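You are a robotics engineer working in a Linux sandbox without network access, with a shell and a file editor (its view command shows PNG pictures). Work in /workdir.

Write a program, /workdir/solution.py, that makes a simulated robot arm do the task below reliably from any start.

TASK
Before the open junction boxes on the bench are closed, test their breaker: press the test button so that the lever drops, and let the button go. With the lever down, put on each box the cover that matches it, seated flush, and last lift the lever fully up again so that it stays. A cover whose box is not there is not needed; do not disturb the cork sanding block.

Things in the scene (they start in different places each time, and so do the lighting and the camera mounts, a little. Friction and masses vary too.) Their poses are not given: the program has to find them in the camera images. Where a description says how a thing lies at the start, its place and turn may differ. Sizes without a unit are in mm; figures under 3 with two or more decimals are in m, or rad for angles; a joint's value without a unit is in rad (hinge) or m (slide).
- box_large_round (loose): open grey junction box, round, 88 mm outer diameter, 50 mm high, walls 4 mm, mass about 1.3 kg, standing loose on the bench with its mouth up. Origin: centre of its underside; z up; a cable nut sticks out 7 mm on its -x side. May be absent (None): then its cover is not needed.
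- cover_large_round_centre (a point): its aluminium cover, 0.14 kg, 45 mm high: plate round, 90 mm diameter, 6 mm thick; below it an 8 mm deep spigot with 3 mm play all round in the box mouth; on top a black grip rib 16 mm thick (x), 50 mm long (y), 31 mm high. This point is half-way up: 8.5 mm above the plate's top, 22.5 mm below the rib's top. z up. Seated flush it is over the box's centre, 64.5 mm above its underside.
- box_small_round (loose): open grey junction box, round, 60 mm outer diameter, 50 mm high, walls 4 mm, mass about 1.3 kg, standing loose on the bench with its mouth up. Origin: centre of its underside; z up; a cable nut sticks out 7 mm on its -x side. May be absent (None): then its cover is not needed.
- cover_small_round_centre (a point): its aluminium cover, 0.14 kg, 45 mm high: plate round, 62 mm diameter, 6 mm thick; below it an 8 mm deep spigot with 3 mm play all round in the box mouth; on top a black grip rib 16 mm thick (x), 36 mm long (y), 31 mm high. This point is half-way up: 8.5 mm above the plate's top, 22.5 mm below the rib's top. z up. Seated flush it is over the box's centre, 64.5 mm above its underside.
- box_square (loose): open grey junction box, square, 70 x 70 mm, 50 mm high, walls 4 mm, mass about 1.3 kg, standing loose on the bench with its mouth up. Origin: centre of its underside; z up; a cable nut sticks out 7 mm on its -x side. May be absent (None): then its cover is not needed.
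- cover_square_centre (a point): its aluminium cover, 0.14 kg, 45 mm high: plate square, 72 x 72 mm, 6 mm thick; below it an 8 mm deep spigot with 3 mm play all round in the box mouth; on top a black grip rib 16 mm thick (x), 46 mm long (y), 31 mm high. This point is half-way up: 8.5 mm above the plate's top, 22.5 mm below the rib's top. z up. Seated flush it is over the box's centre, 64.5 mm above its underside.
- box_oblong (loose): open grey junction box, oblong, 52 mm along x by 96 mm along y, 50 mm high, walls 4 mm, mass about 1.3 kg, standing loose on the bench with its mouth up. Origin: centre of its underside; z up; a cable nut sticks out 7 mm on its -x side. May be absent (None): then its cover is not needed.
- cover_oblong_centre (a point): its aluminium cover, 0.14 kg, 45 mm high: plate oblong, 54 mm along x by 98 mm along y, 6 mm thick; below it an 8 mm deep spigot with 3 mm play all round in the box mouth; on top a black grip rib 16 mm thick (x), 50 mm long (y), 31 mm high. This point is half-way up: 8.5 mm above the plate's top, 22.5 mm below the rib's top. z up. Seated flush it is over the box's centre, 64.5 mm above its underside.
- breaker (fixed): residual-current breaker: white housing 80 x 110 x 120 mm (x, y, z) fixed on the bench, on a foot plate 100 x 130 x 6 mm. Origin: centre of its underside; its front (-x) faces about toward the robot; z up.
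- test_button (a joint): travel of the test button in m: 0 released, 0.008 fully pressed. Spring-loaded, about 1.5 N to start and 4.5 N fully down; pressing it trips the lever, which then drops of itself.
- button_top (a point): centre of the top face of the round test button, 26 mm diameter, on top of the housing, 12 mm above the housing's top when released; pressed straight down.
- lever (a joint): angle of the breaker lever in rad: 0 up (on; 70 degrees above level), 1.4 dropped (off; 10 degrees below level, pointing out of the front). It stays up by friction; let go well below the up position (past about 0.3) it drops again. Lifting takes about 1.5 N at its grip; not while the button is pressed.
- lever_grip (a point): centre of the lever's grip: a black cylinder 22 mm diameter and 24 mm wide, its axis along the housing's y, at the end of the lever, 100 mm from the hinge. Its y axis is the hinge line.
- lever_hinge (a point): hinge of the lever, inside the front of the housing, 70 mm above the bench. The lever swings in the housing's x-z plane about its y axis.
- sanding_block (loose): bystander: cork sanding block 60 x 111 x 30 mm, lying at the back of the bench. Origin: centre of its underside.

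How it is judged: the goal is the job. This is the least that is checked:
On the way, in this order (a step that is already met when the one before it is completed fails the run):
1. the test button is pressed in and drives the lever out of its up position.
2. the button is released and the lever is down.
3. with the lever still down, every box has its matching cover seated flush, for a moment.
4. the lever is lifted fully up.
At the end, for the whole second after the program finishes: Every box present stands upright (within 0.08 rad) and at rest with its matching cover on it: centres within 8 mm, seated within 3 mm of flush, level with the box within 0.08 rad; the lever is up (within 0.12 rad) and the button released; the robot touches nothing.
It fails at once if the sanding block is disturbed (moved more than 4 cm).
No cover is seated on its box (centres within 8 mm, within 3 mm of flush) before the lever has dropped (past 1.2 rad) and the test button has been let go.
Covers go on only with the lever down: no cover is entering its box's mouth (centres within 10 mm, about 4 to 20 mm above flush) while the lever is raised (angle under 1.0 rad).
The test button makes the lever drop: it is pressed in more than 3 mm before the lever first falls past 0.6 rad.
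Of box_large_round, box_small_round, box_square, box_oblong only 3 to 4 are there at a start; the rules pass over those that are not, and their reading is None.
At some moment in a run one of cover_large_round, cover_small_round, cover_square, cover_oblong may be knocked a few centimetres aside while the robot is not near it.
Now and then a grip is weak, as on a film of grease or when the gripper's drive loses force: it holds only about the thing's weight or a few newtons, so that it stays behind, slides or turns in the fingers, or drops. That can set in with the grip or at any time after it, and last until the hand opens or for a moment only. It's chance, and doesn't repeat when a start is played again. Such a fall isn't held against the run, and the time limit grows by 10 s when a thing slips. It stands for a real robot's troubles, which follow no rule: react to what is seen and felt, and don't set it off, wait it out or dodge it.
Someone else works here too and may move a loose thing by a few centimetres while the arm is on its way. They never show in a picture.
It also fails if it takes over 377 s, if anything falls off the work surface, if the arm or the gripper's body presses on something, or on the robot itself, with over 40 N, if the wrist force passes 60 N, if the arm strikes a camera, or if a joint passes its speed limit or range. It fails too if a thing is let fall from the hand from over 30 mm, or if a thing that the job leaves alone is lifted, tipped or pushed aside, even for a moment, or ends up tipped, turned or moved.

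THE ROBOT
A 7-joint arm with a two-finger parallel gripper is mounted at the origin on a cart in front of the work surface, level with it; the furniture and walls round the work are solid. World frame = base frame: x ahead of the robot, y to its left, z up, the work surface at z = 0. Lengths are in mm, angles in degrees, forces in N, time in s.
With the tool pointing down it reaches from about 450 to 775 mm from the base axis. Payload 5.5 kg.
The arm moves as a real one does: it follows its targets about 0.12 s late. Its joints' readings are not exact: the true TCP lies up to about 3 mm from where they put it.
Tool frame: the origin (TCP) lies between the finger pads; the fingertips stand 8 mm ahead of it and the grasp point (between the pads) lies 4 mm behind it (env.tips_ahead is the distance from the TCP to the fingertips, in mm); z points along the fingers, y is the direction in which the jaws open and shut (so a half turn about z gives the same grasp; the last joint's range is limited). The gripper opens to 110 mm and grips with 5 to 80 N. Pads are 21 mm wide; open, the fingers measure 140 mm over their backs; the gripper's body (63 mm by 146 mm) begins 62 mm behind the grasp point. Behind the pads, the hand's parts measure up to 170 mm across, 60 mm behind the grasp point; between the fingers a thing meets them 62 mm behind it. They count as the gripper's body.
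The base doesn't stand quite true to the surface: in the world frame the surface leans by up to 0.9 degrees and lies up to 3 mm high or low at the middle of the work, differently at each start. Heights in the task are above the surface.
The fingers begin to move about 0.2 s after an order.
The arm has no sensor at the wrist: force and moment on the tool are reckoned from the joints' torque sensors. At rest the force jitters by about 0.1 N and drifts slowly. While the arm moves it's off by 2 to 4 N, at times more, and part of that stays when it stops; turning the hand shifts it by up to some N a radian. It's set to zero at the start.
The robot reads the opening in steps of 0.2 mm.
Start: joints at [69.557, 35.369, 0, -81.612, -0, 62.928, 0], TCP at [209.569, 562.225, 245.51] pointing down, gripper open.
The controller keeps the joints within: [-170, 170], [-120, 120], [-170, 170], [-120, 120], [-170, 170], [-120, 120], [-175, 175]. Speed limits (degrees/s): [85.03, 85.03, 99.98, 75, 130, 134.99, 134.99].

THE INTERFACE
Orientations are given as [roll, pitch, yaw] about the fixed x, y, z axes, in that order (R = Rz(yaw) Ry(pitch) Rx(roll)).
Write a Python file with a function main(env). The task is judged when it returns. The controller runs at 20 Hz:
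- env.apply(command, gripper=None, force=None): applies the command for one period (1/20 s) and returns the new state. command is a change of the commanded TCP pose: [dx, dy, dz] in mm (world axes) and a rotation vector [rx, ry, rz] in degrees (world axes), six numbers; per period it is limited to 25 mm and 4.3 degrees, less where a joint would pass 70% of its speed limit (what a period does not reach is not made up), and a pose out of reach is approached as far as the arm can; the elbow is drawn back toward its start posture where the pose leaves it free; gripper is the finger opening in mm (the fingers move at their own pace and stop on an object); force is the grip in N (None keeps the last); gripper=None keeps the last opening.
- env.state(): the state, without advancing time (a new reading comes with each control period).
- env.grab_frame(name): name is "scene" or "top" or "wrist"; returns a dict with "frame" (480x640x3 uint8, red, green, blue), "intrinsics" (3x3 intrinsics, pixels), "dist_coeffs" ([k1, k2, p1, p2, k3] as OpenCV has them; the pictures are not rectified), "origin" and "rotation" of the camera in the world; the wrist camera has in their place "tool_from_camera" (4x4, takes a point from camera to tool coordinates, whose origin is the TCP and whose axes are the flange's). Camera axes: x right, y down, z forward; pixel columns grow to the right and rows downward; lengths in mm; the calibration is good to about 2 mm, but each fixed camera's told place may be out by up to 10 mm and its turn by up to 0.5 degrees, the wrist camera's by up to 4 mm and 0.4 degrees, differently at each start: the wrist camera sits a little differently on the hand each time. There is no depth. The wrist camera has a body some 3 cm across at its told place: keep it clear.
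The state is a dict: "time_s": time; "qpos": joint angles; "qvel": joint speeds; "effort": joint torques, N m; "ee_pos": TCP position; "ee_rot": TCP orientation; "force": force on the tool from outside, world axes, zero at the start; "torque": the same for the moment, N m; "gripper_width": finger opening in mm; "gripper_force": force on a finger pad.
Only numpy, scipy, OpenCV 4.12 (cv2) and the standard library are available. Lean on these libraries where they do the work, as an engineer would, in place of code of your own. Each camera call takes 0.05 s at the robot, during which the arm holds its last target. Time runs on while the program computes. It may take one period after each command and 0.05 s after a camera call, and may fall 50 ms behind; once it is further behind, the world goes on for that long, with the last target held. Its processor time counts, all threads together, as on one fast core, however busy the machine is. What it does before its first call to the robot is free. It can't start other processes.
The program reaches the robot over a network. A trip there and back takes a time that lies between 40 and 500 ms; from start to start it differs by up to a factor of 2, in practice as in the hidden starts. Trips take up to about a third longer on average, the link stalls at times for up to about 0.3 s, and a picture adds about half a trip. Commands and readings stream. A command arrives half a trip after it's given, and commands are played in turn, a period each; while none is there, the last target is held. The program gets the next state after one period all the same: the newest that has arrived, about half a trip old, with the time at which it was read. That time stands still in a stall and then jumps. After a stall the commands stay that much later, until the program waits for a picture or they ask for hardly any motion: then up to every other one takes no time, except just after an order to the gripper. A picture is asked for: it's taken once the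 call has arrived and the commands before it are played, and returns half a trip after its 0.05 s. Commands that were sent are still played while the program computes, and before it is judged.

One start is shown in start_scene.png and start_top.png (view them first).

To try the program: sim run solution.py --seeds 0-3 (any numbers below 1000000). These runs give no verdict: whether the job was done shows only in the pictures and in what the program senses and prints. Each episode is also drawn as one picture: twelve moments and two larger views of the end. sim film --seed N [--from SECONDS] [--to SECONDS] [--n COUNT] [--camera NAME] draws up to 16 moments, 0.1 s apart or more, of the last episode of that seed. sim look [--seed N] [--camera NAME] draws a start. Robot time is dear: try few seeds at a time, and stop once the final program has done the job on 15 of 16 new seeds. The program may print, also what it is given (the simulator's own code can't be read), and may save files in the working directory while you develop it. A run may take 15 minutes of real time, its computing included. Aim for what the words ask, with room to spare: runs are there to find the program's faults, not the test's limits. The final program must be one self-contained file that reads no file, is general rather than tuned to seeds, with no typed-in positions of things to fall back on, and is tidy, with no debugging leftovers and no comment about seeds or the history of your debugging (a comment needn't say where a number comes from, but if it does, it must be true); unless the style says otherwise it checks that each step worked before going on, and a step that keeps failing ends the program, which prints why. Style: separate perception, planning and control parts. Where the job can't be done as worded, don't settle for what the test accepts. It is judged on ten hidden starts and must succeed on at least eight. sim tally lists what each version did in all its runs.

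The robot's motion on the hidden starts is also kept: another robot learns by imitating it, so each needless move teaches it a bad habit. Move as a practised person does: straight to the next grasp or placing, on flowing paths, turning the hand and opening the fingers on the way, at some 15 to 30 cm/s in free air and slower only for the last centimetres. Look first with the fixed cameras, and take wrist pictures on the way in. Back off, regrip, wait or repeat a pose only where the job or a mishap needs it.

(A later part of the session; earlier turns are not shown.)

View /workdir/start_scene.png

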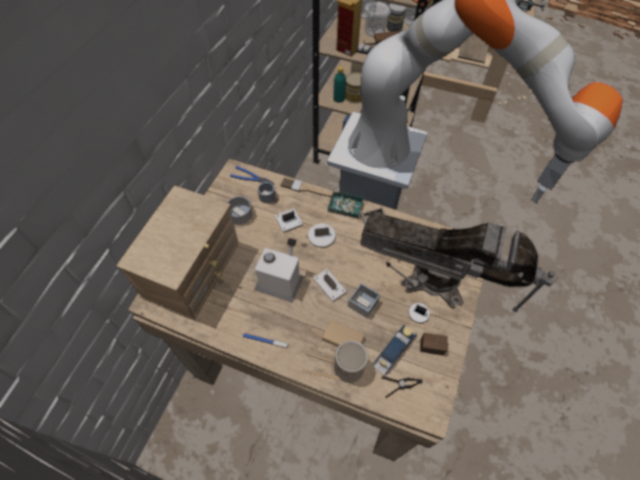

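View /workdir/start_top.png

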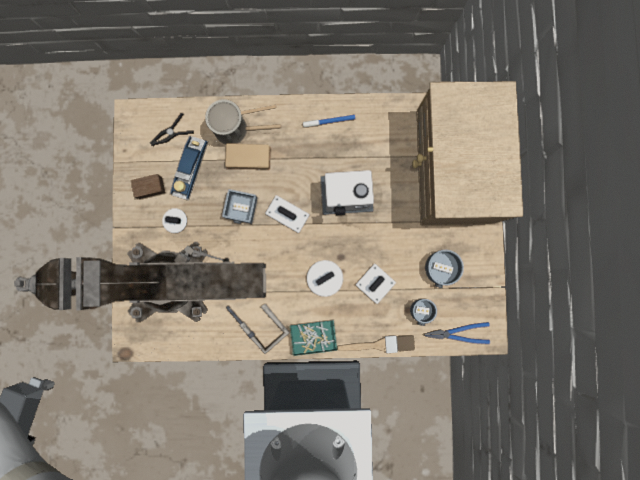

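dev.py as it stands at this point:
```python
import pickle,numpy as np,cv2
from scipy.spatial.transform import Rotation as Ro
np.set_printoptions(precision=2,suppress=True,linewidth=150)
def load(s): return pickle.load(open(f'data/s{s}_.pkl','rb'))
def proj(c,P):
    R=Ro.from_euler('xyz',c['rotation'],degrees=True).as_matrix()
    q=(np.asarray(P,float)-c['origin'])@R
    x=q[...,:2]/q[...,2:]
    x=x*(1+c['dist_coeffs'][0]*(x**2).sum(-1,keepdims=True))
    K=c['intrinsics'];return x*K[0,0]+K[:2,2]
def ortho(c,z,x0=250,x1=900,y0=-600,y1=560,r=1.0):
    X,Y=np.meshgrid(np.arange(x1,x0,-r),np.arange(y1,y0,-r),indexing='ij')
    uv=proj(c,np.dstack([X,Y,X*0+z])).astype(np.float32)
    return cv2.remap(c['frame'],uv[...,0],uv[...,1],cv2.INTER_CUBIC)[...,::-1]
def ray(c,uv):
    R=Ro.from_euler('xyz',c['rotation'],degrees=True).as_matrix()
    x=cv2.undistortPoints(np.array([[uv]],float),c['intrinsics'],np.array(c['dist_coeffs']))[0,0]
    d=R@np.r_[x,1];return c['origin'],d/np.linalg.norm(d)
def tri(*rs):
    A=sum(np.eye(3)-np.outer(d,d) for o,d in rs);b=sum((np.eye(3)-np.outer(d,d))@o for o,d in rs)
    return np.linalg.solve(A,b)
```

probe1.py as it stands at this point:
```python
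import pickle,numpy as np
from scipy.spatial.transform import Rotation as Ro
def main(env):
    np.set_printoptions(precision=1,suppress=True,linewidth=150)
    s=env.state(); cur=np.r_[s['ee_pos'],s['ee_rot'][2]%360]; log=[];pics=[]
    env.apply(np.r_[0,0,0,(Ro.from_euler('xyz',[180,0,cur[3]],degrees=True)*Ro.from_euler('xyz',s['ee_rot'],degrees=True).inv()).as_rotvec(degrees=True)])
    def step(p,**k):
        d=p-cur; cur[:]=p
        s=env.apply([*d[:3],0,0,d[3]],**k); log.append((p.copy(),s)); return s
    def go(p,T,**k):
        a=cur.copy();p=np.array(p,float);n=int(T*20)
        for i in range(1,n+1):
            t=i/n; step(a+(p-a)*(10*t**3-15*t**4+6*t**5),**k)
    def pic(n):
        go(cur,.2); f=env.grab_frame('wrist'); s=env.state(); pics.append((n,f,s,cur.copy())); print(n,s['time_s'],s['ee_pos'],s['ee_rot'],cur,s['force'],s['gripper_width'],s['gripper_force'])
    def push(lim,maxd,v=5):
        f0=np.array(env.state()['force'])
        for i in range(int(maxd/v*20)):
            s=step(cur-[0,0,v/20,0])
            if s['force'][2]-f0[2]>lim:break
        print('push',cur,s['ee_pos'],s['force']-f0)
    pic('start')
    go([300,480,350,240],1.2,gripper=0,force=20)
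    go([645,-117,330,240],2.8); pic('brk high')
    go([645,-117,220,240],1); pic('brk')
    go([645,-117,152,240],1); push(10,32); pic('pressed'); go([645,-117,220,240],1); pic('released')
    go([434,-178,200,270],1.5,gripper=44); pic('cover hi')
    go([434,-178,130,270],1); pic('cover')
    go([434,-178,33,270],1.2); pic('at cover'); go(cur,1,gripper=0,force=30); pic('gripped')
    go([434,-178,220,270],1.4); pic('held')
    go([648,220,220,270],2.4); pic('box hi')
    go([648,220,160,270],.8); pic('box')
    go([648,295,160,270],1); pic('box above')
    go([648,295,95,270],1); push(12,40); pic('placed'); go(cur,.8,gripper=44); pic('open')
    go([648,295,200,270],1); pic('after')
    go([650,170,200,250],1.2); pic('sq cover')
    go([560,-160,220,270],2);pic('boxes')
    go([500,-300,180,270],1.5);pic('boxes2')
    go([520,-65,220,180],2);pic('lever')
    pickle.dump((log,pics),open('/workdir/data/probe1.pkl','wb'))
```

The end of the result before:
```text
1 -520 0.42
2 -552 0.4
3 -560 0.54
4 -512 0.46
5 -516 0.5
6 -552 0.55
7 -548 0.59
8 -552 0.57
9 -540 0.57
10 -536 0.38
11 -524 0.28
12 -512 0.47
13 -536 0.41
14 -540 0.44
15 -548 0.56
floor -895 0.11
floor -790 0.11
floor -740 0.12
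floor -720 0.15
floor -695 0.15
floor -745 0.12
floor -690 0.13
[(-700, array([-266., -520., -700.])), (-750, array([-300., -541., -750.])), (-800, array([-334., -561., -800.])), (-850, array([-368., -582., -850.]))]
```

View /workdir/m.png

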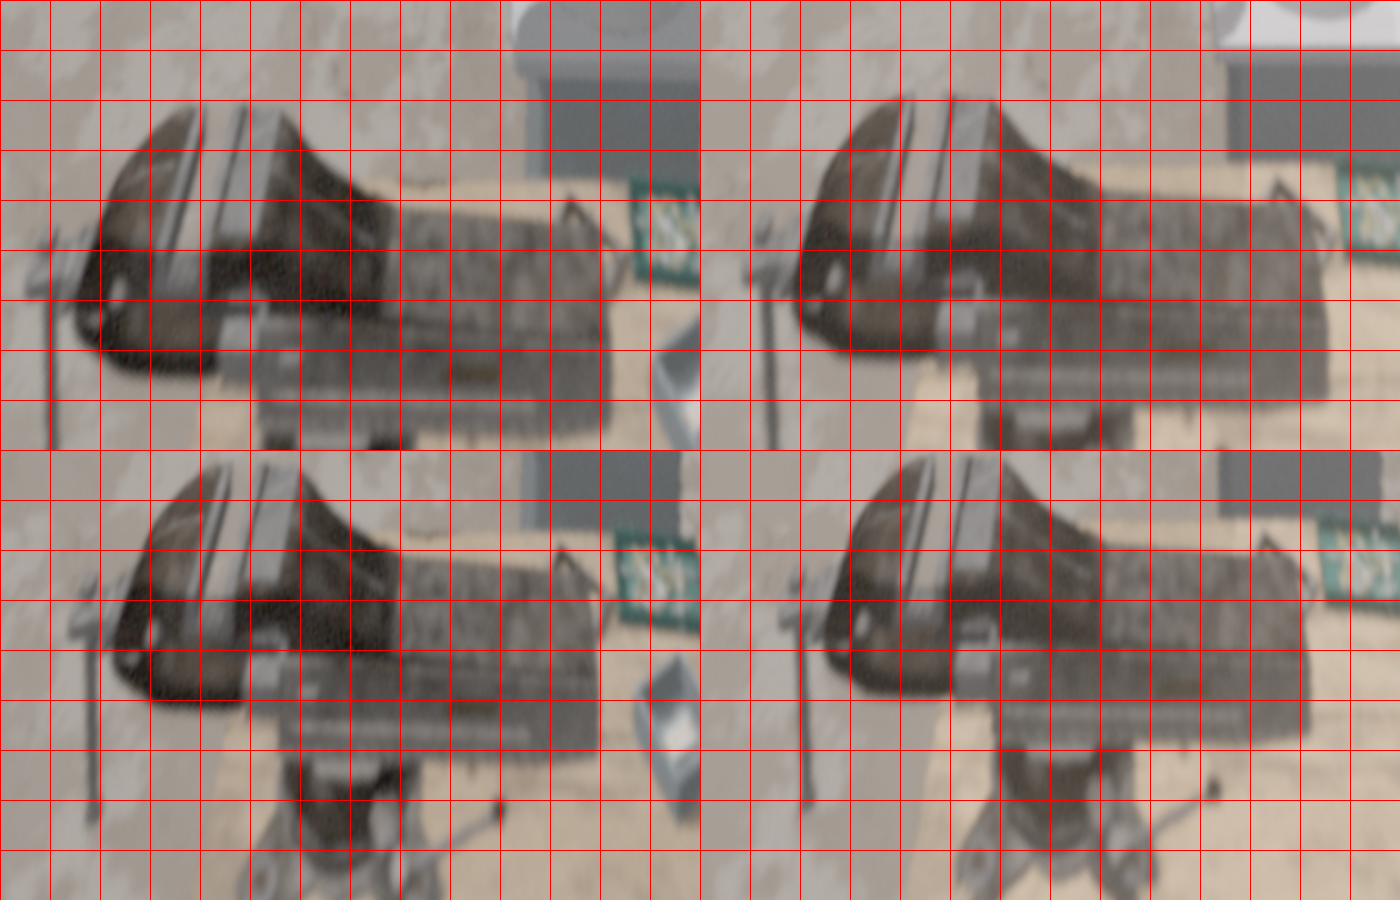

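```bash
cd /workdir; cat > part1.py <<'E'
"""Test the breaker, close the junction boxes, and switch the breaker on again.

Four parts: the geometry of the things, perception, planning, and control (the arm, then
the job's steps).  Lengths are in mm, angles in rad, forces in N and times in s.
"""
import itertools
from dataclasses import dataclass

import cv2
import numpy as np
from scipy.ndimage import gaussian_filter1d, maximum_filter1d
from scipy.optimize import least_squares
from scipy.spatial.transform import Rotation

cv2.setNumThreads(1)


class Failure(Exception):
    """A step that cannot be completed."""


# =======================================================================================
# Geometry.  A pose is [x, y, z, yaw, tilt about x, tilt about y].
# =======================================================================================

@dataclass(frozen=True)
class Kind:
    """A size of box together with its cover."""
    name: str
    size: tuple          # of the box; the cover's plate is 2 mm larger
    rib: float           # length of the cover's grip rib
    symmetry: int        # ways round that the cover fits; 0 for a round one

    @property
    def plate(self):
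        return self.size[0] + 2, self.size[1] + 2


KINDS = (Kind("large round", (88, 88), 50, 0), Kind("small round", (60, 60), 36, 0),
         Kind("square", (70, 70), 46, 4), Kind("oblong", (52, 96), 50, 2))

BOX_HEIGHT = 50.0
SPIGOT = 8.0             # a cover's origin is the centre of its spigot's underside
PLATE_TOP = 14.0
RIB_TOP = 45.0
RIB_THICKNESS = 16.0
SEAT = BOX_HEIGHT - SPIGOT               # origin of a seated cover over that of its box

HOUSING = (80.0, 110.0, 120.0)
BUTTON = np.array([0.0, -27.0, 132.0])   # in the breaker's frame, as is the hinge
HINGE = np.array([-25.0, 25.0, 70.0])
LEVER_LENGTH = 100.0
LEVER_UP, LEVER_DOWN = np.radians(70), np.radians(-10)     # above level

TIPS = 8.0               # fingertips ahead of the TCP
PAD = [10.5, 3.0, -16.0]  # half width, thickness, and rear end along the tool's z
ROUND = dict(rib=3.0, housing=4.0, box=0.0, plate=0.0, grip=2.0, bezel=18.0, bezel_top=124.0, top=120.0, corner=0.5)


def wrap(angle, period=2 * np.pi):
    return (angle + period / 2) % period - period / 2


def turn(yaw):
    c, s = np.cos(yaw), np.sin(yaw)
    return np.array([[c, -s, 0], [s, c, 0], [0, 0, 1]])


def attitude(pose):
    return turn(pose[3]) @ cv2.Rodrigues(np.array([pose[4], pose[5], 0.0]))[0]


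def to_world(pose, points):
    return np.asarray(points) @ attitude(pose).T + pose[:3]


def outline(size, is_round=False):
    if is_round:
        a = np.linspace(0, 2 * np.pi, 40, endpoint=False)
        return np.c_[np.cos(a), np.sin(a)] * size / 2
    return np.array([[1, 1], [-1, 1], [-1, -1], [1, -1]]) * size / 2


def prism(polygon, low, high):
    return np.vstack([np.c_[polygon, np.full(len(polygon), z)] for z in (low, high)])


def rounded_block(size, low, high, radius):
    """Vertices of a block whose upright and upper edges are rounded."""
    points = []
    for corner in outline(np.array(size) - 2 * radius):
        for a in np.radians([0, 30, 60, 90]):
            out = np.sign(corner) * [np.cos(a), np.sin(a)] * radius
            points.append([*(corner + out), low])
            points += [[*(corner + out * np.cos(b)), high - radius * (1 - np.sin(b))]
                       for b in np.radians([0, 30, 60, 90])]
    return np.array(points)


def lever_grip(angle):
    """Centre of the lever's grip in the breaker's frame."""
    return HINGE + LEVER_LENGTH * np.array([-np.cos(angle), 0, np.sin(angle)])


# A model is a list of convex parts, nearest to a camera above first.  Each part is its
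# vertices and the cue that sets its outline off: "dark", "light" or "hue".

def box_model(kind):
    return [(prism(outline(np.add(kind.size, ROUND['box']*(not kind.symmetry)), not kind.symmetry), 0, BOX_HEIGHT), "hue")]


def cover_model(kind):
    return [(rounded_block((RIB_THICKNESS, kind.rib), PLATE_TOP, RIB_TOP, ROUND['rib']), "dark"),
            (prism(outline(np.add(kind.plate, ROUND['plate']), not kind.symmetry), SPIGOT, PLATE_TOP), "hue")]


def grip_model(angle):
    g = ROUND['grip']
    drum = np.vstack([prism(outline((22, 22), True), -12+g, 12-g), prism(outline((22-2*g, 22-2*g), True), -12, 12)])
    return [(drum[:, [0, 2, 1]] + lever_grip(angle), "dark")]


def breaker_model(angle):
    b = 2*ROUND['bezel']
    button = np.vstack([prism(outline((b, b), True), ROUND['top'], ROUND['bezel_top']),
                        prism(outline((26, 26), True), ROUND['top'], BUTTON[2])]) + [*BUTTON[:2], 0]
    return grip_model(angle) + [(button, "dark"),
                                (rounded_block(HOUSING[:2], 6, ROUND['top'], ROUND['housing']), "hue"),
                                (prism(outline((100, 130)), 0, 6), "hue")]


def pads_model(opening):
    half, thick, rear = PAD
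    pad = prism(outline((2 * half, thick)), rear, TIPS)
    return [(pad + [0, side * (opening + thick) / 2, 0], "dark") for side in (-1, 1)]


def hand_outline(opening):
    """Convex pieces, in the tool frame, that cover what the wrist camera sees of the hand."""
    pieces = [prism(outline((64, 170)), -100, -62)]
    for side in (-1, 1):
        tip = np.c_[outline((23, 17)) + [0, side * (opening / 2 + 7.5)], np.full(4, TIPS)]
        root = np.c_[outline((30, 19)) + [0, side * (opening / 2 + 8.5)], np.full(4, -62)]
        pieces.append(np.vstack([tip, root]))
    return pieces


# =======================================================================================
# Perception
# =======================================================================================

def transform(position, rpy_degrees):
    matrix = np.eye(4)
    matrix[:3, :3] = Rotation.from_euler("xyz", rpy_degrees, degrees=True).as_matrix()
    matrix[:3, 3] = position
    return matrix


def sample(image, pixels, border=cv2.BORDER_REPLICATE):
    return cv2.remap(image, pixels.astype(np.float32), None, cv2.INTER_LINEAR, borderMode=border)


class View:
    """A picture, its camera's pose, and a mask of the pixels that are not hidden.

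    The things are grey and the bench is wood, so they are told apart by warmth (red over
    blue), which shadows leave unchanged.
    """

    def __init__(self, shot, camera):
        self.camera = camera
        self.matrix = np.asarray(shot["intrinsics"], float)
        self.distortion = np.asarray(shot["dist_coeffs"], float)
        red, green, blue = cv2.split(shot["frame"].astype(np.float32))
        self.light = (red + green + blue) / 3
        self.log_light = np.log(self.light + 10)
        self.tint = red - blue
        self.warmth = self.tint / (red + blue + 16)
        wood = np.percentile(self.warmth[::4, ::4], 88)
        self.grey = np.clip((0.75 * wood - self.warmth) / (0.45 * wood), 0, 1).astype(np.float32)
        self.clear = np.zeros_like(self.light)
        self.clear[3:-3, 3:-3] = 1

    def project(self, points):
        local = (np.asarray(points) - self.camera[:3, 3]) @ self.camera[:3, :3]
        x = np.clip(local[..., :2] / np.maximum(local[..., 2:], 1.0), -1.2, 1.2)
        r2 = (x * x).sum(-1, keepdims=True)
        k1, k2, p1, p2, k3 = self.distortion
        x = x * (1 + r2 * (k1 + r2 * (k2 + r2 * k3)) + 2 * (x @ [[p2], [p1]])) + r2 * [p2, p1]
        return x * np.diag(self.matrix)[:2] + self.matrix[:2, 2]

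    def hide(self, points, mask=None):
        """Mask out the picture of a convex body."""
        hull = cv2.convexHull(np.round(self.project(points)).astype(np.int32))
        mask = self.clear if mask is None else mask
        cv2.fillConvexPoly(mask, hull, 0)
        cv2.polylines(mask, [hull], True, 0, 5)


@dataclass
class Fit:
    pose: np.ndarray
    support: list        # for each part, the share of its visible outline that is confirmed
    seen: list           # for each part, the share of its outline that is visible

    def good(self, support=0.55, seen=0.25):
        return min(self.support) >= support and min(self.seen) >= seen


def outline_samples(view, vertices, mask):
    """Points along the outline of a convex body: (first vertex, second vertex, share of the
    way), their outward normals in the picture, and the share of the outline that is visible."""
    pixels = view.project(vertices)
    first = cv2.convexHull(pixels.astype(np.float32), returnPoints=False).ravel()
    second = np.roll(first, -1)
    sides = pixels[second] - pixels[first]
    lengths = np.linalg.norm(sides, axis=1) + 1e-9
    ends = np.cumsum(lengths)
    count = int(np.clip(ends[-1] / 3, 24, 200))
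    along = (np.arange(count) + 0.5) * ends[-1] / count
    k = np.searchsorted(ends, along)
    share = 1 - (ends[k] - along) / lengths[k]
    normals = sides[k][:, ::-1] * [1, -1] / lengths[k, None]
    at = pixels[first[k]] + share[:, None] * sides[k]
    keep = sample(mask, at[None], cv2.BORDER_CONSTANT)[0] > 0.99
    return first[k][keep], second[k][keep], share[keep, None], normals[keep], keep.mean()


def find_edges(view, pixels, normals, cue, reach):
    """Offset along each normal of the edge that answers to the cue, and whether there is one."""
    step = 0.5
    offsets = np.arange(-reach - 3, reach + 3.01, step)
    lines = pixels[:, None] + offsets[None, :, None] * normals[:, None]

    def slope(image):
        return gaussian_filter1d(sample(image, lines), 0.7 / step, axis=1, order=1) / step

    if cue == "hue":     # a ratio picks the edge; a linear channel places it without bias
        strength, linear = np.abs(slope(view.warmth)) / 0.012, np.abs(slope(view.tint))
    else:
        strength, linear = slope(view.log_light) / 0.1, slope(view.light)
    strength = strength * (sample(view.clear, lines, cv2.BORDER_CONSTANT) > 0.5)
    nearness = np.exp(-0.5 * (offsets / reach) ** 2) * (np.abs(offsets) <= reach)
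    rows = np.arange(len(pixels))
    pick = np.argmax(strength * nearness, axis=1)
    near = np.abs(offsets[None] - offsets[pick, None]) <= 1.5
    peak = np.clip(np.argmax(np.where(near, linear, -1e9), axis=1), 1, len(offsets) - 2)
    a, b, c = (linear[rows, peak + k] for k in (-1, 0, 1))
    fine = np.clip(0.5 * (a - c) / np.minimum(a - 2 * b + c, -1e-6), -1, 1)
    return offsets[peak] + fine * step, strength[rows, pick] > 1


def fit_model(view, model, start, spread, reaches=(12, 6, 3, 2), place=to_world):
    """Move a model until its outlines lie on the picture's edges.

    `spread` is how far each number of the pose is expected to lie from `start`.
    """
    start, spread = np.array(start, float), np.array(spread, float)
    pose = start.copy()
    for reach in reaches:
        mask = view.clear.copy()
        points, normals, edges, owner, found, seen = [], [], [], [], [], []
        for index, (vertices, cue) in enumerate(model):
            world = place(pose, vertices)
            first, second, share, normal, visible = outline_samples(view, world, mask)
            view.hide(world, mask)
            seen.append(visible)
            if len(first):
                point = vertices[first] * (1 - share) + vertices[second] * share
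                pixels = view.project(place(pose, point))
                offset, strong = find_edges(view, pixels, normal, cue, reach)
                points.append(point)
                normals.append(normal)
                edges.append(pixels + offset[:, None] * normal)
                found.append(strong)
                owner.append(np.full(len(point), index))
        if sum(f.sum() for f in found) < 10:
            return Fit(start, [0.0] * len(model), seen)
        points, normals, edges, owner, found = map(
            np.concatenate, (points, normals, edges, owner, found))

        def misfit(p):
            return ((view.project(place(p, points)) - edges) * normals).sum(1)

        def residuals(p, scale=reach / 3):
            robust = scale * np.arctan(misfit(p)[found] / scale)
            return np.r_[robust, (p - start) / spread]

        pose = least_squares(residuals, pose, x_scale=spread, method="lm",
                             ftol=1e-3, max_nfev=60).x
    hit = found & (np.abs(misfit(pose)) < 1.2)
    fit = Fit(pose, [hit[owner == k].sum() / max((owner == k).sum(), 1)
                      for k in range(len(model))], seen)
    fit.dbg = (edges, hit, found, misfit(pose))
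    return fit


class Chart:
    """A picture laid out over a patch of the bench, in which to search for things."""

    def __init__(self, view, low, high, cell, floor=0.0):
        self.view, self.cell, self.floor = view, cell, floor
        self.x, self.y = np.meshgrid(np.arange(low[0], high[0], cell),
                                     np.arange(low[1], high[1], cell), indexing="ij")
        self.pixels = {}

    def layer(self, image, z):
        if z not in self.pixels:
            self.pixels[z] = self.view.project(
                np.dstack([self.x, self.y, np.full_like(self.x, self.floor + z)]))
        return sample(image, self.pixels[z], cv2.BORDER_CONSTANT)

    def stencil(self, size, is_round, yaw, inner, outer):
        """Weights of a band from `inner` to `outer` mm outside a shape's outline."""
        n = int((np.hypot(*size) / 2 + max(outer, 0)) / self.cell) + 1
        u, v = np.mgrid[-n:n + 1, -n:n + 1] * self.cell
        u, v = u * np.cos(yaw) + v * np.sin(yaw), v * np.cos(yaw) - u * np.sin(yaw)
        if is_round:
            distance = np.hypot(u, v) - size[0] / 2
        else:
            distance = np.maximum(np.abs(u) - size[0] / 2, np.abs(v) - size[1] / 2)
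        band = np.clip(np.minimum(distance - inner, outer - distance) / self.cell + 0.5, 0, 1)
        return (band / band.sum()).astype(np.float32)

    @staticmethod
    def correlate(image, stencil):
        return cv2.filter2D(image, -1, stencil, borderType=cv2.BORDER_CONSTANT)

    def shape_scores(self, size, is_round, yaws, low, high):
        """For each yaw, how well a grey upright body on a bare bench fits at each place."""
        known = self.layer(self.view.clear, low) * self.layer(self.view.clear, high)
        grey = np.minimum(self.layer(self.view.grey, low), self.layer(self.view.grey, high))
        grey = (grey - 0.5) * known
        scores = []
        for yaw in yaws:
            rim = self.stencil(size, is_round, yaw, -7, 0)
            core = self.stencil(size, is_round, yaw, -99, 0)
            around = self.stencil(size, is_round, yaw, 0, 7)
            pad = (len(around) - len(rim)) // 2
            scores.append(self.correlate(grey, np.pad(0.6 * rim + 0.4 * core, pad) - around))
        return np.array(scores)

    def rib_scores(self, kind, yaws):
        """For each yaw, how much a dark rib stands out at each place, from 0 to 1."""
        shade = np.maximum(*(self.layer(self.view.log_light, z) for z in (PLATE_TOP, RIB_TOP - 3)))
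        plate = self.layer(self.view.log_light, PLATE_TOP)
        size = (RIB_THICKNESS, kind.rib)
        contrast = np.array([self.correlate(plate, self.stencil(size, False, yaw, 4, 12))
                             - self.correlate(shade, self.stencil(size, False, yaw, -99, -1))
                             for yaw in yaws])
        return np.tanh(np.maximum(contrast, 0) / 0.5)

    def scores(self, role, kind=None):
        """The best score at each place for a "box", "cover" or "breaker", and its yaw."""
        yaws = np.radians(np.arange(-90, 90, 10))
        if role == "breaker":
            score = self.shape_scores((88, 118), False, yaws, 3, HOUSING[2])
            white = self.layer(self.view.log_light, HOUSING[2])
            top = np.array([self.correlate(white, self.stencil(HOUSING[:2], False, yaw, -8, 0))
                            - self.correlate(white, self.stencil(HOUSING[:2], False, yaw, 0, 8))
                            for yaw in yaws])
            score = score + 0.5 * np.tanh(top / 0.5)
        elif role == "cover":
            is_round = not kind.symmetry
            score = self.shape_scores(kind.plate, is_round, yaws[:1] if is_round else yaws,
                                      SPIGOT, PLATE_TOP) + 0.6 * (self.rib_scores(kind, yaws) - 1)
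        else:
            yaws = {0: yaws[9:10], 4: yaws[5:14], 2: yaws}[kind.symmetry]
            score = (self.shape_scores(kind.size, not kind.symmetry, yaws, 0, BOX_HEIGHT)
                     - 0.6 * self.rib_scores(kind, np.radians([0, 45, 90, 135])).max(0))
        return score.max(0), yaws[score.argmax(0)]

    def best(self, score, yaw):
        at = np.unravel_index(np.argmax(score), score.shape)
        return np.array([self.x[at], self.y[at], self.floor, yaw[at], 0, 0]), score[at]


def survey(view):
    """Poses of all the things within reach, keyed by (role, kind), from a fixed camera."""
    chart = Chart(view, (280, -540), (830, 520), 3.0)
    radius = np.hypot(chart.x, chart.y)
    free = (radius > 390) & (radius < 820)
    things = {}
    keys = [("breaker", None)] + [(role, kind) for role in ("cover", "box") for kind in KINDS]
    maps = {key: chart.scores(*key) for key in keys}
    while maps:
        ranked = {key: chart.best(np.where(free, score, -1), yaw)
                  for key, (score, yaw) in maps.items()}
        key = max(ranked, key=lambda k: ranked[k][1])
        pose, score = ranked[key]
        print(key[0], key[1] and key[1].name, round(score, 2), end='; ')
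        if score < 0.45:
            break
        del maps[key]
        things[key] = pose
        free &= np.hypot(chart.x - pose[0], chart.y - pose[1]) > (70 if key[1] is None else 50)
    return things
E
cat > t1.py <<'E'
from dev import *
from part1 import *
import time
ims=[]
for s in range(16):
    c=load(s)['top'];t=time.process_time()
    v=View(c,transform(c['origin'],c['rotation']));th=survey(v);print('\n',s,time.process_time()-t,np.percentile(v.warmth,88))
    im=cv2.resize(c['frame'][...,::-1],None,fx=1.5,fy=1.5)
    for (r,k),p in th.items():
        m=breaker_model(LEVER_UP) if k is None else box_model(k) if r=='box' else cover_model(k)
        for V,_ in m: cv2.polylines(im,[cv2.convexHull((v.project(to_world(p,V))*1.5+.25).round().astype('i4'))],True,(0,0,255) if r=='box' else (0,255,0))
    ims.append(im[220:520,170:800])
ims+=ims[:2]
cv2.imwrite('m.png',np.vstack([np.hstack(ims[i:i+3]) for i in range(0,18,3)]))
E
python3 t1.py
```

View /workdir/m.png

```text
breaker None 1.11; cover oblong 0.81; cover large round 0.8; cover small round 0.8; box small round 0.77; box large round 0.77; box square 0.76; box oblong 0.73; cover square 0.72; 
 0 0.9128206630000001 0.13333334
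breaker None 1.09; cover small round 0.83; cover large round 0.81; box large round 0.78; cover square 0.78; cover oblong 0.77; box small round 0.77; box square 0.75; box oblong 0.74; 
 1 0.8882003649999999 0.14666666
breaker None 1.11; box large round 0.8; box small round 0.78; cover small round 0.77; box oblong 0.77; box square 0.76; cover oblong 0.74; cover square 0.74; cover large round 0.72; 
 2 0.8945317630000003 0.13931888
breaker None 1.06; box large round 0.8; cover square 0.78; box oblong 0.78; cover small round 0.77; box square 0.75; cover large round 0.73; cover oblong 0.68; box small round 0.35; 
 3 0.8852435489999997 0.12707183
breaker None 1.02; cover large round 0.82; box oblong 0.8; cover square 0.79; cover small round 0.78; cover oblong 0.77; box small round 0.77; box square 0.74; box large round 0.21; 
 4 0.924910326 0.13297872
breaker None 1.1; box large round 0.82; cover small round 0.8; cover square 0.79; cover large round 0.78; box small round 0.77; box oblong 0.76; cover oblong 0.76; box square 0.32; 
 5 0.866072119 0.13978495
breaker None 1.02; box square 0.81; box large round 0.77; cover large round 0.74; cover small round 0.74; box oblong 0.73; cover oblong 0.68; cover square 0.67; box small round 0.35; 
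 6 0.8586472410000008 0.12302839
breaker None 0.97; box square 0.81; box large round 0.81; box oblong 0.8; cover small round 0.79; cover large round 0.77; cover square 0.77; box small round 0.76; cover oblong 0.7; 
 7 0.8627629540000008 0.13119534
breaker None 1.04; cover large round 0.82; cover small round 0.8; box small round 0.78; cover square 0.78; box square 0.76; box oblong 0.73; cover oblong 0.71; box large round 0.32; 
 8 0.8637108370000011 0.15300547
breaker None 1.03; cover large round 0.82; box large round 0.8; box square 0.8; cover small round 0.77; box small round 0.76; cover oblong 0.75; box oblong 0.71; cover square 0.69; 
 9 0.8610145130000006 0.13498622
breaker None 1.06; box large round 0.82; box square 0.8; cover large round 0.78; box small round 0.77; cover oblong 0.75; cover square 0.71; cover small round 0.71; box oblong 0.4; 
 10 0.855829258 0.13479623
breaker None 1.07; cover small round 0.8; cover large round 0.8; box large round 0.8; box oblong 0.79; cover oblong 0.78; box small round 0.77; cover square 0.77; box square 0.74; 
 11 0.8345907229999998 0.13312693
breaker None 1.03; box large round 0.81; cover large round 0.79; cover small round 0.78; cover oblong 0.76; box oblong 0.75; box small round 0.74; cover square 0.73; box square 0.34; 
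 12 0.8592170299999999 0.12777779
breaker None 1.05; box large round 0.82; box square 0.8; box small round 0.78; box oblong 0.75; cover oblong 0.75; cover small round 0.74; cover square 0.73; cover large round 0.71; 
 13 0.8790755840000006 0.12536444
breaker None 1.12; box large round 0.8; box square 0.79; cover small round 0.79; cover large round 0.77; cover square 0.77; box oblong 0.75; cover oblong 0.74; box small round 0.35; 
 14 0.8517953829999989 0.1388889
breaker None 0.97; box large round 0.73; box oblong 0.73; cover square 0.72; cover large round 0.71; box small round 0.7; cover small round 0.69; cover oblong 0.67; box square 0.27; 
 15 0.8798021849999991 0.13414635
```

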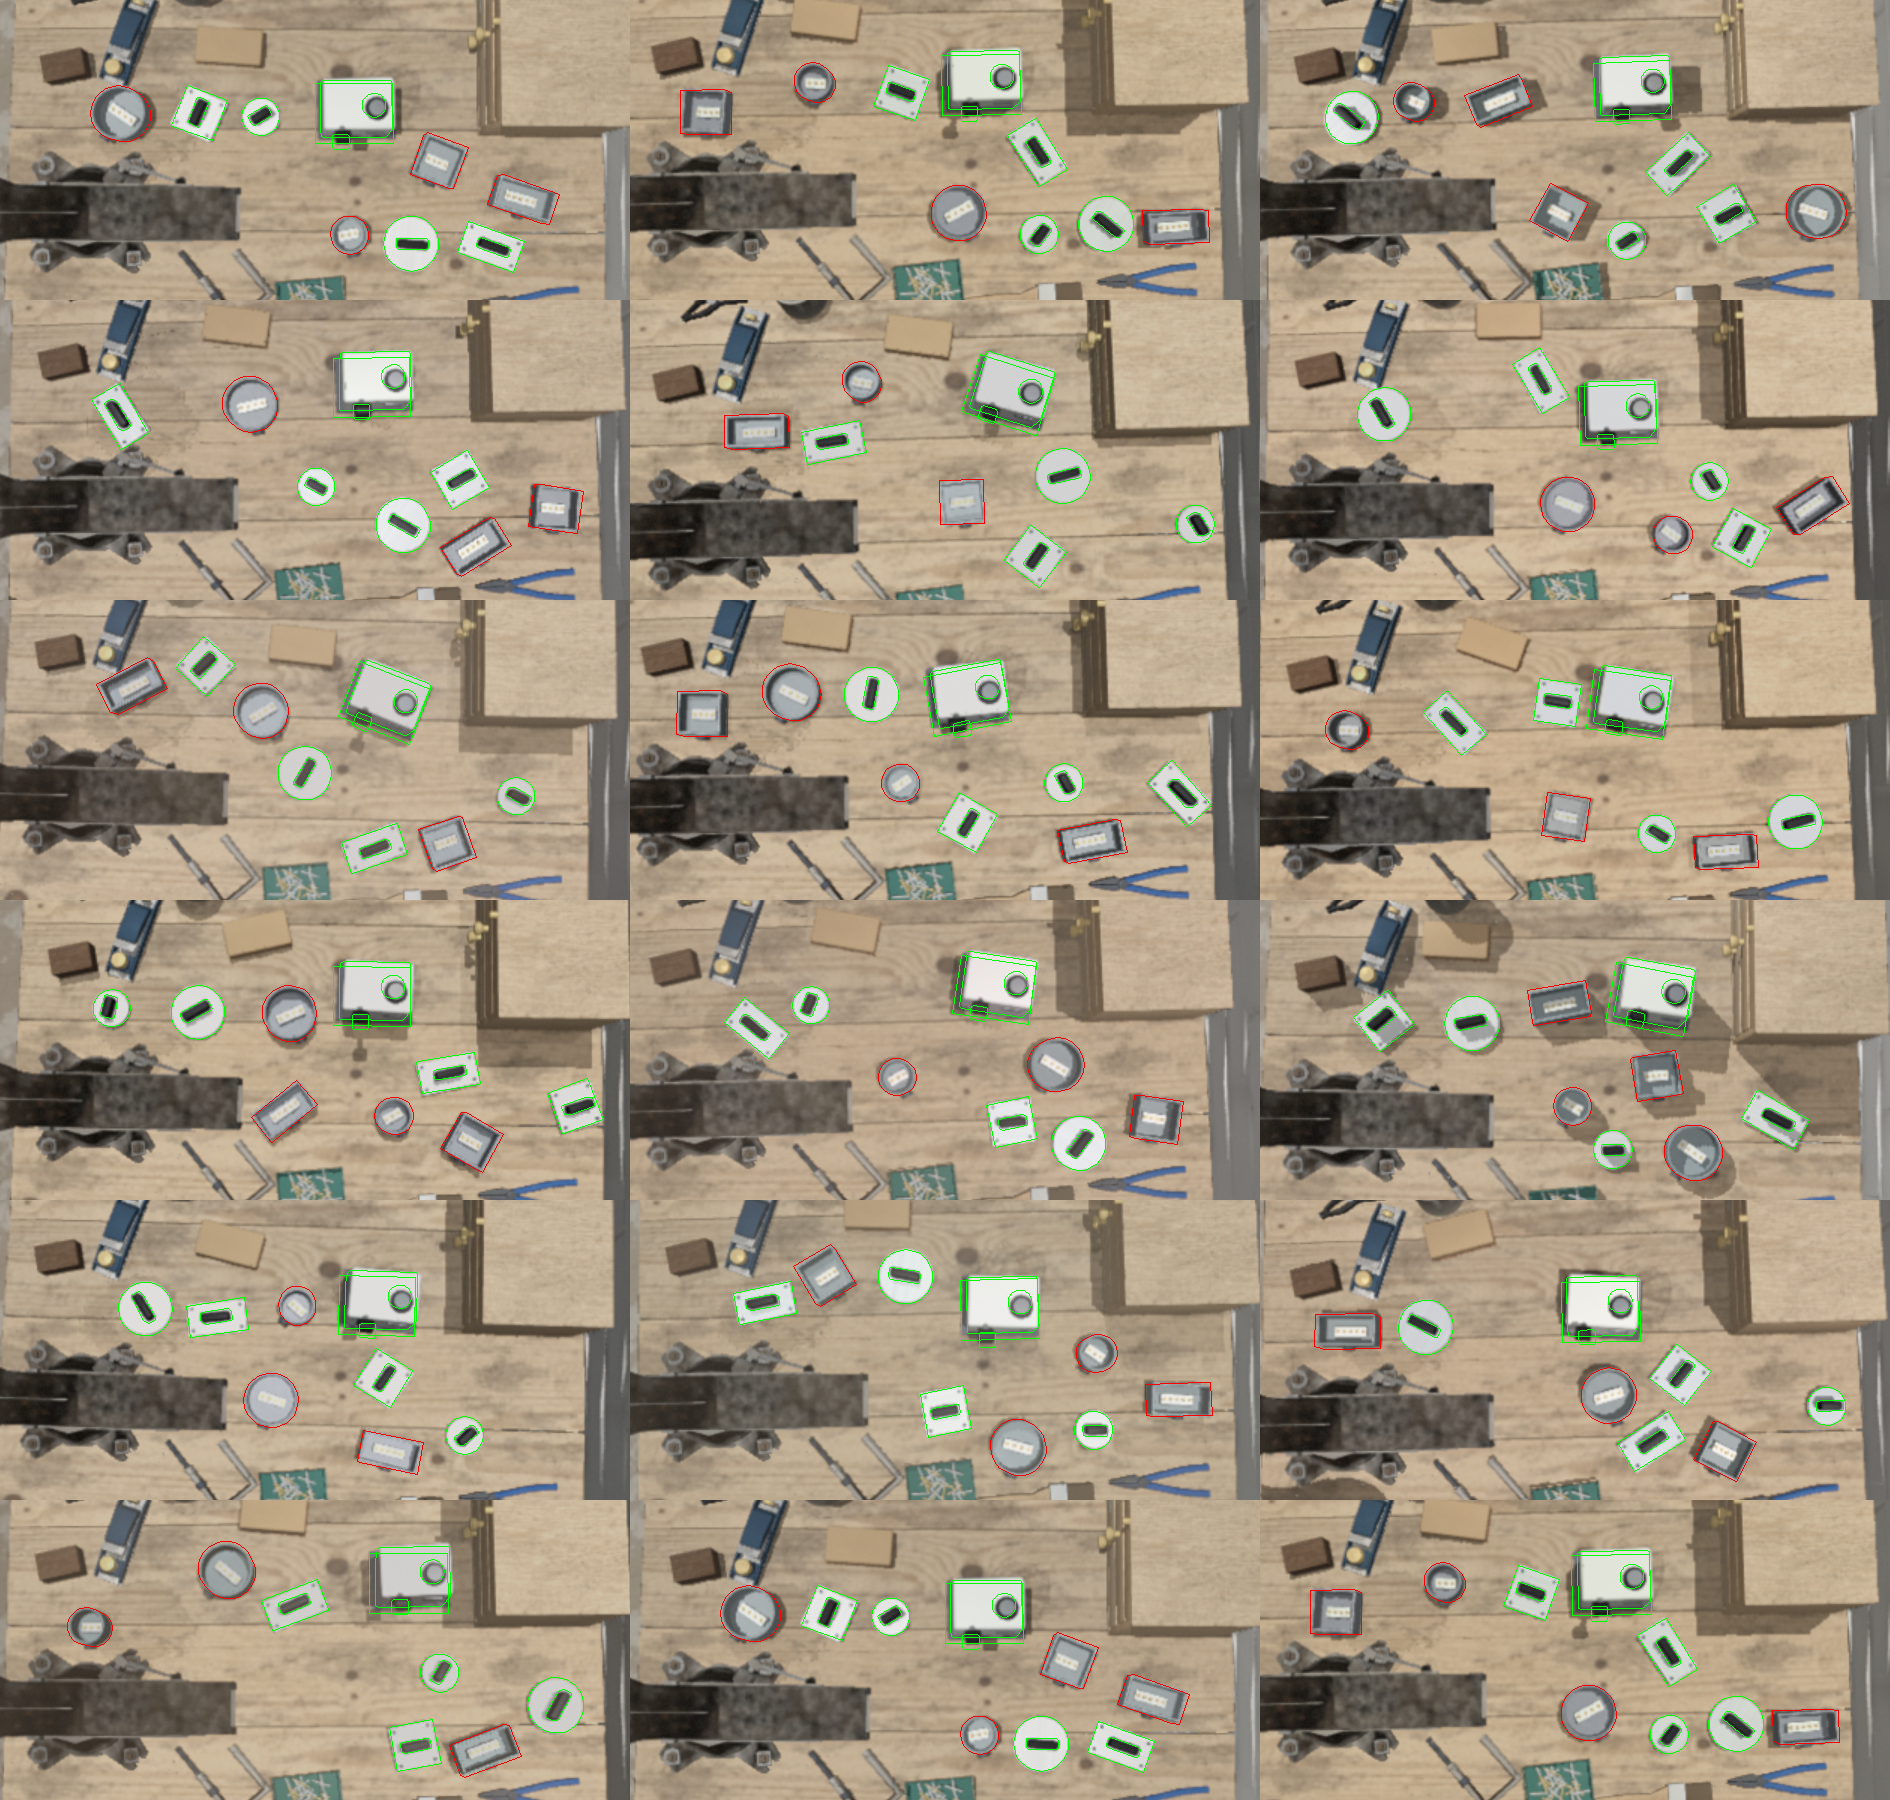

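```bash
cd /workdir; sed -i "/print(key\[0\], key\[1\] and/d; s/if score < 0.45:/if score < 0.53:/" part1.py; cat > t2.py <<'E'
from dev import *
import part1
from part1 import *
from scipy.optimize import minimize
import time
log,pics=pickle.load(open('data/probe1.pkl','rb'))
M=pics[0][1]['tool_from_camera']
def padfit(i):
    n,f,s,c=pics[i];v=View(f,M)
    o=M[:3,3]
    m=[(V-o,c) for V,c in pads_model(s['gripper_width'])]
    return fit_model(v,m,[*o,0,0,0],[3,3,3,.004,.004,.004],(16,8,4,2,2))
def cost(x):
    part1.PAD[:]=x;r=[padfit(i) for i in(0,6,20-1)]
    return sum(np.minimum(f.dbg[3]**2,.5).mean() for f in r)+0.02*np.var([f.pose[:3] for f in r],axis=0).sum()
r=minimize(cost,[10.5,3,-16],method='Nelder-Mead',options=dict(maxfev=80,initial_simplex=np.array([10.5,3,-16])+np.r_[np.zeros((1,3)),np.eye(3)*.5]));print(r.x,r.fun)
part1.PAD[:]=r.x
for i in(0,5,6,15,16,19):
    f=padfit(i);print(f.pose[:3]-M[:3,3],np.degrees(f.pose[3:]),f.support,f.dbg[3][f.dbg[1]].std())
E
python3 t2.py
```

```text
[ 10.5    2.87 -18.46] 0.09538900132209673
[ 1.18 -2.4  -1.25] [-0.14 -0.25  0.05] [np.float64(1.0), np.float64(1.0)] 0.18222846710618987
[ 1.64 -2.61 -0.77] [-0.05 -0.25  0.01] [np.float64(1.0), np.float64(1.0)] 0.13558905211401107
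[ 1.66 -2.66 -0.78] [-0.05 -0.27  0.  ] [np.float64(1.0), np.float64(1.0)] 0.13490167791056806
[ 1.63 -2.67 -0.79] [-0.04 -0.27  0.01] [np.float64(1.0), np.float64(1.0)] 0.1730926689197083
[ 1.66 -2.63 -0.81] [-0.05 -0.27  0.  ] [np.float64(1.0), np.float64(1.0)] 0.14396095466736167
[ 1.65 -2.65 -0.78] [-0.03 -0.26  0.01] [np.float64(1.0), np.float64(0.9859154929577465)] 0.18386910380327648
```

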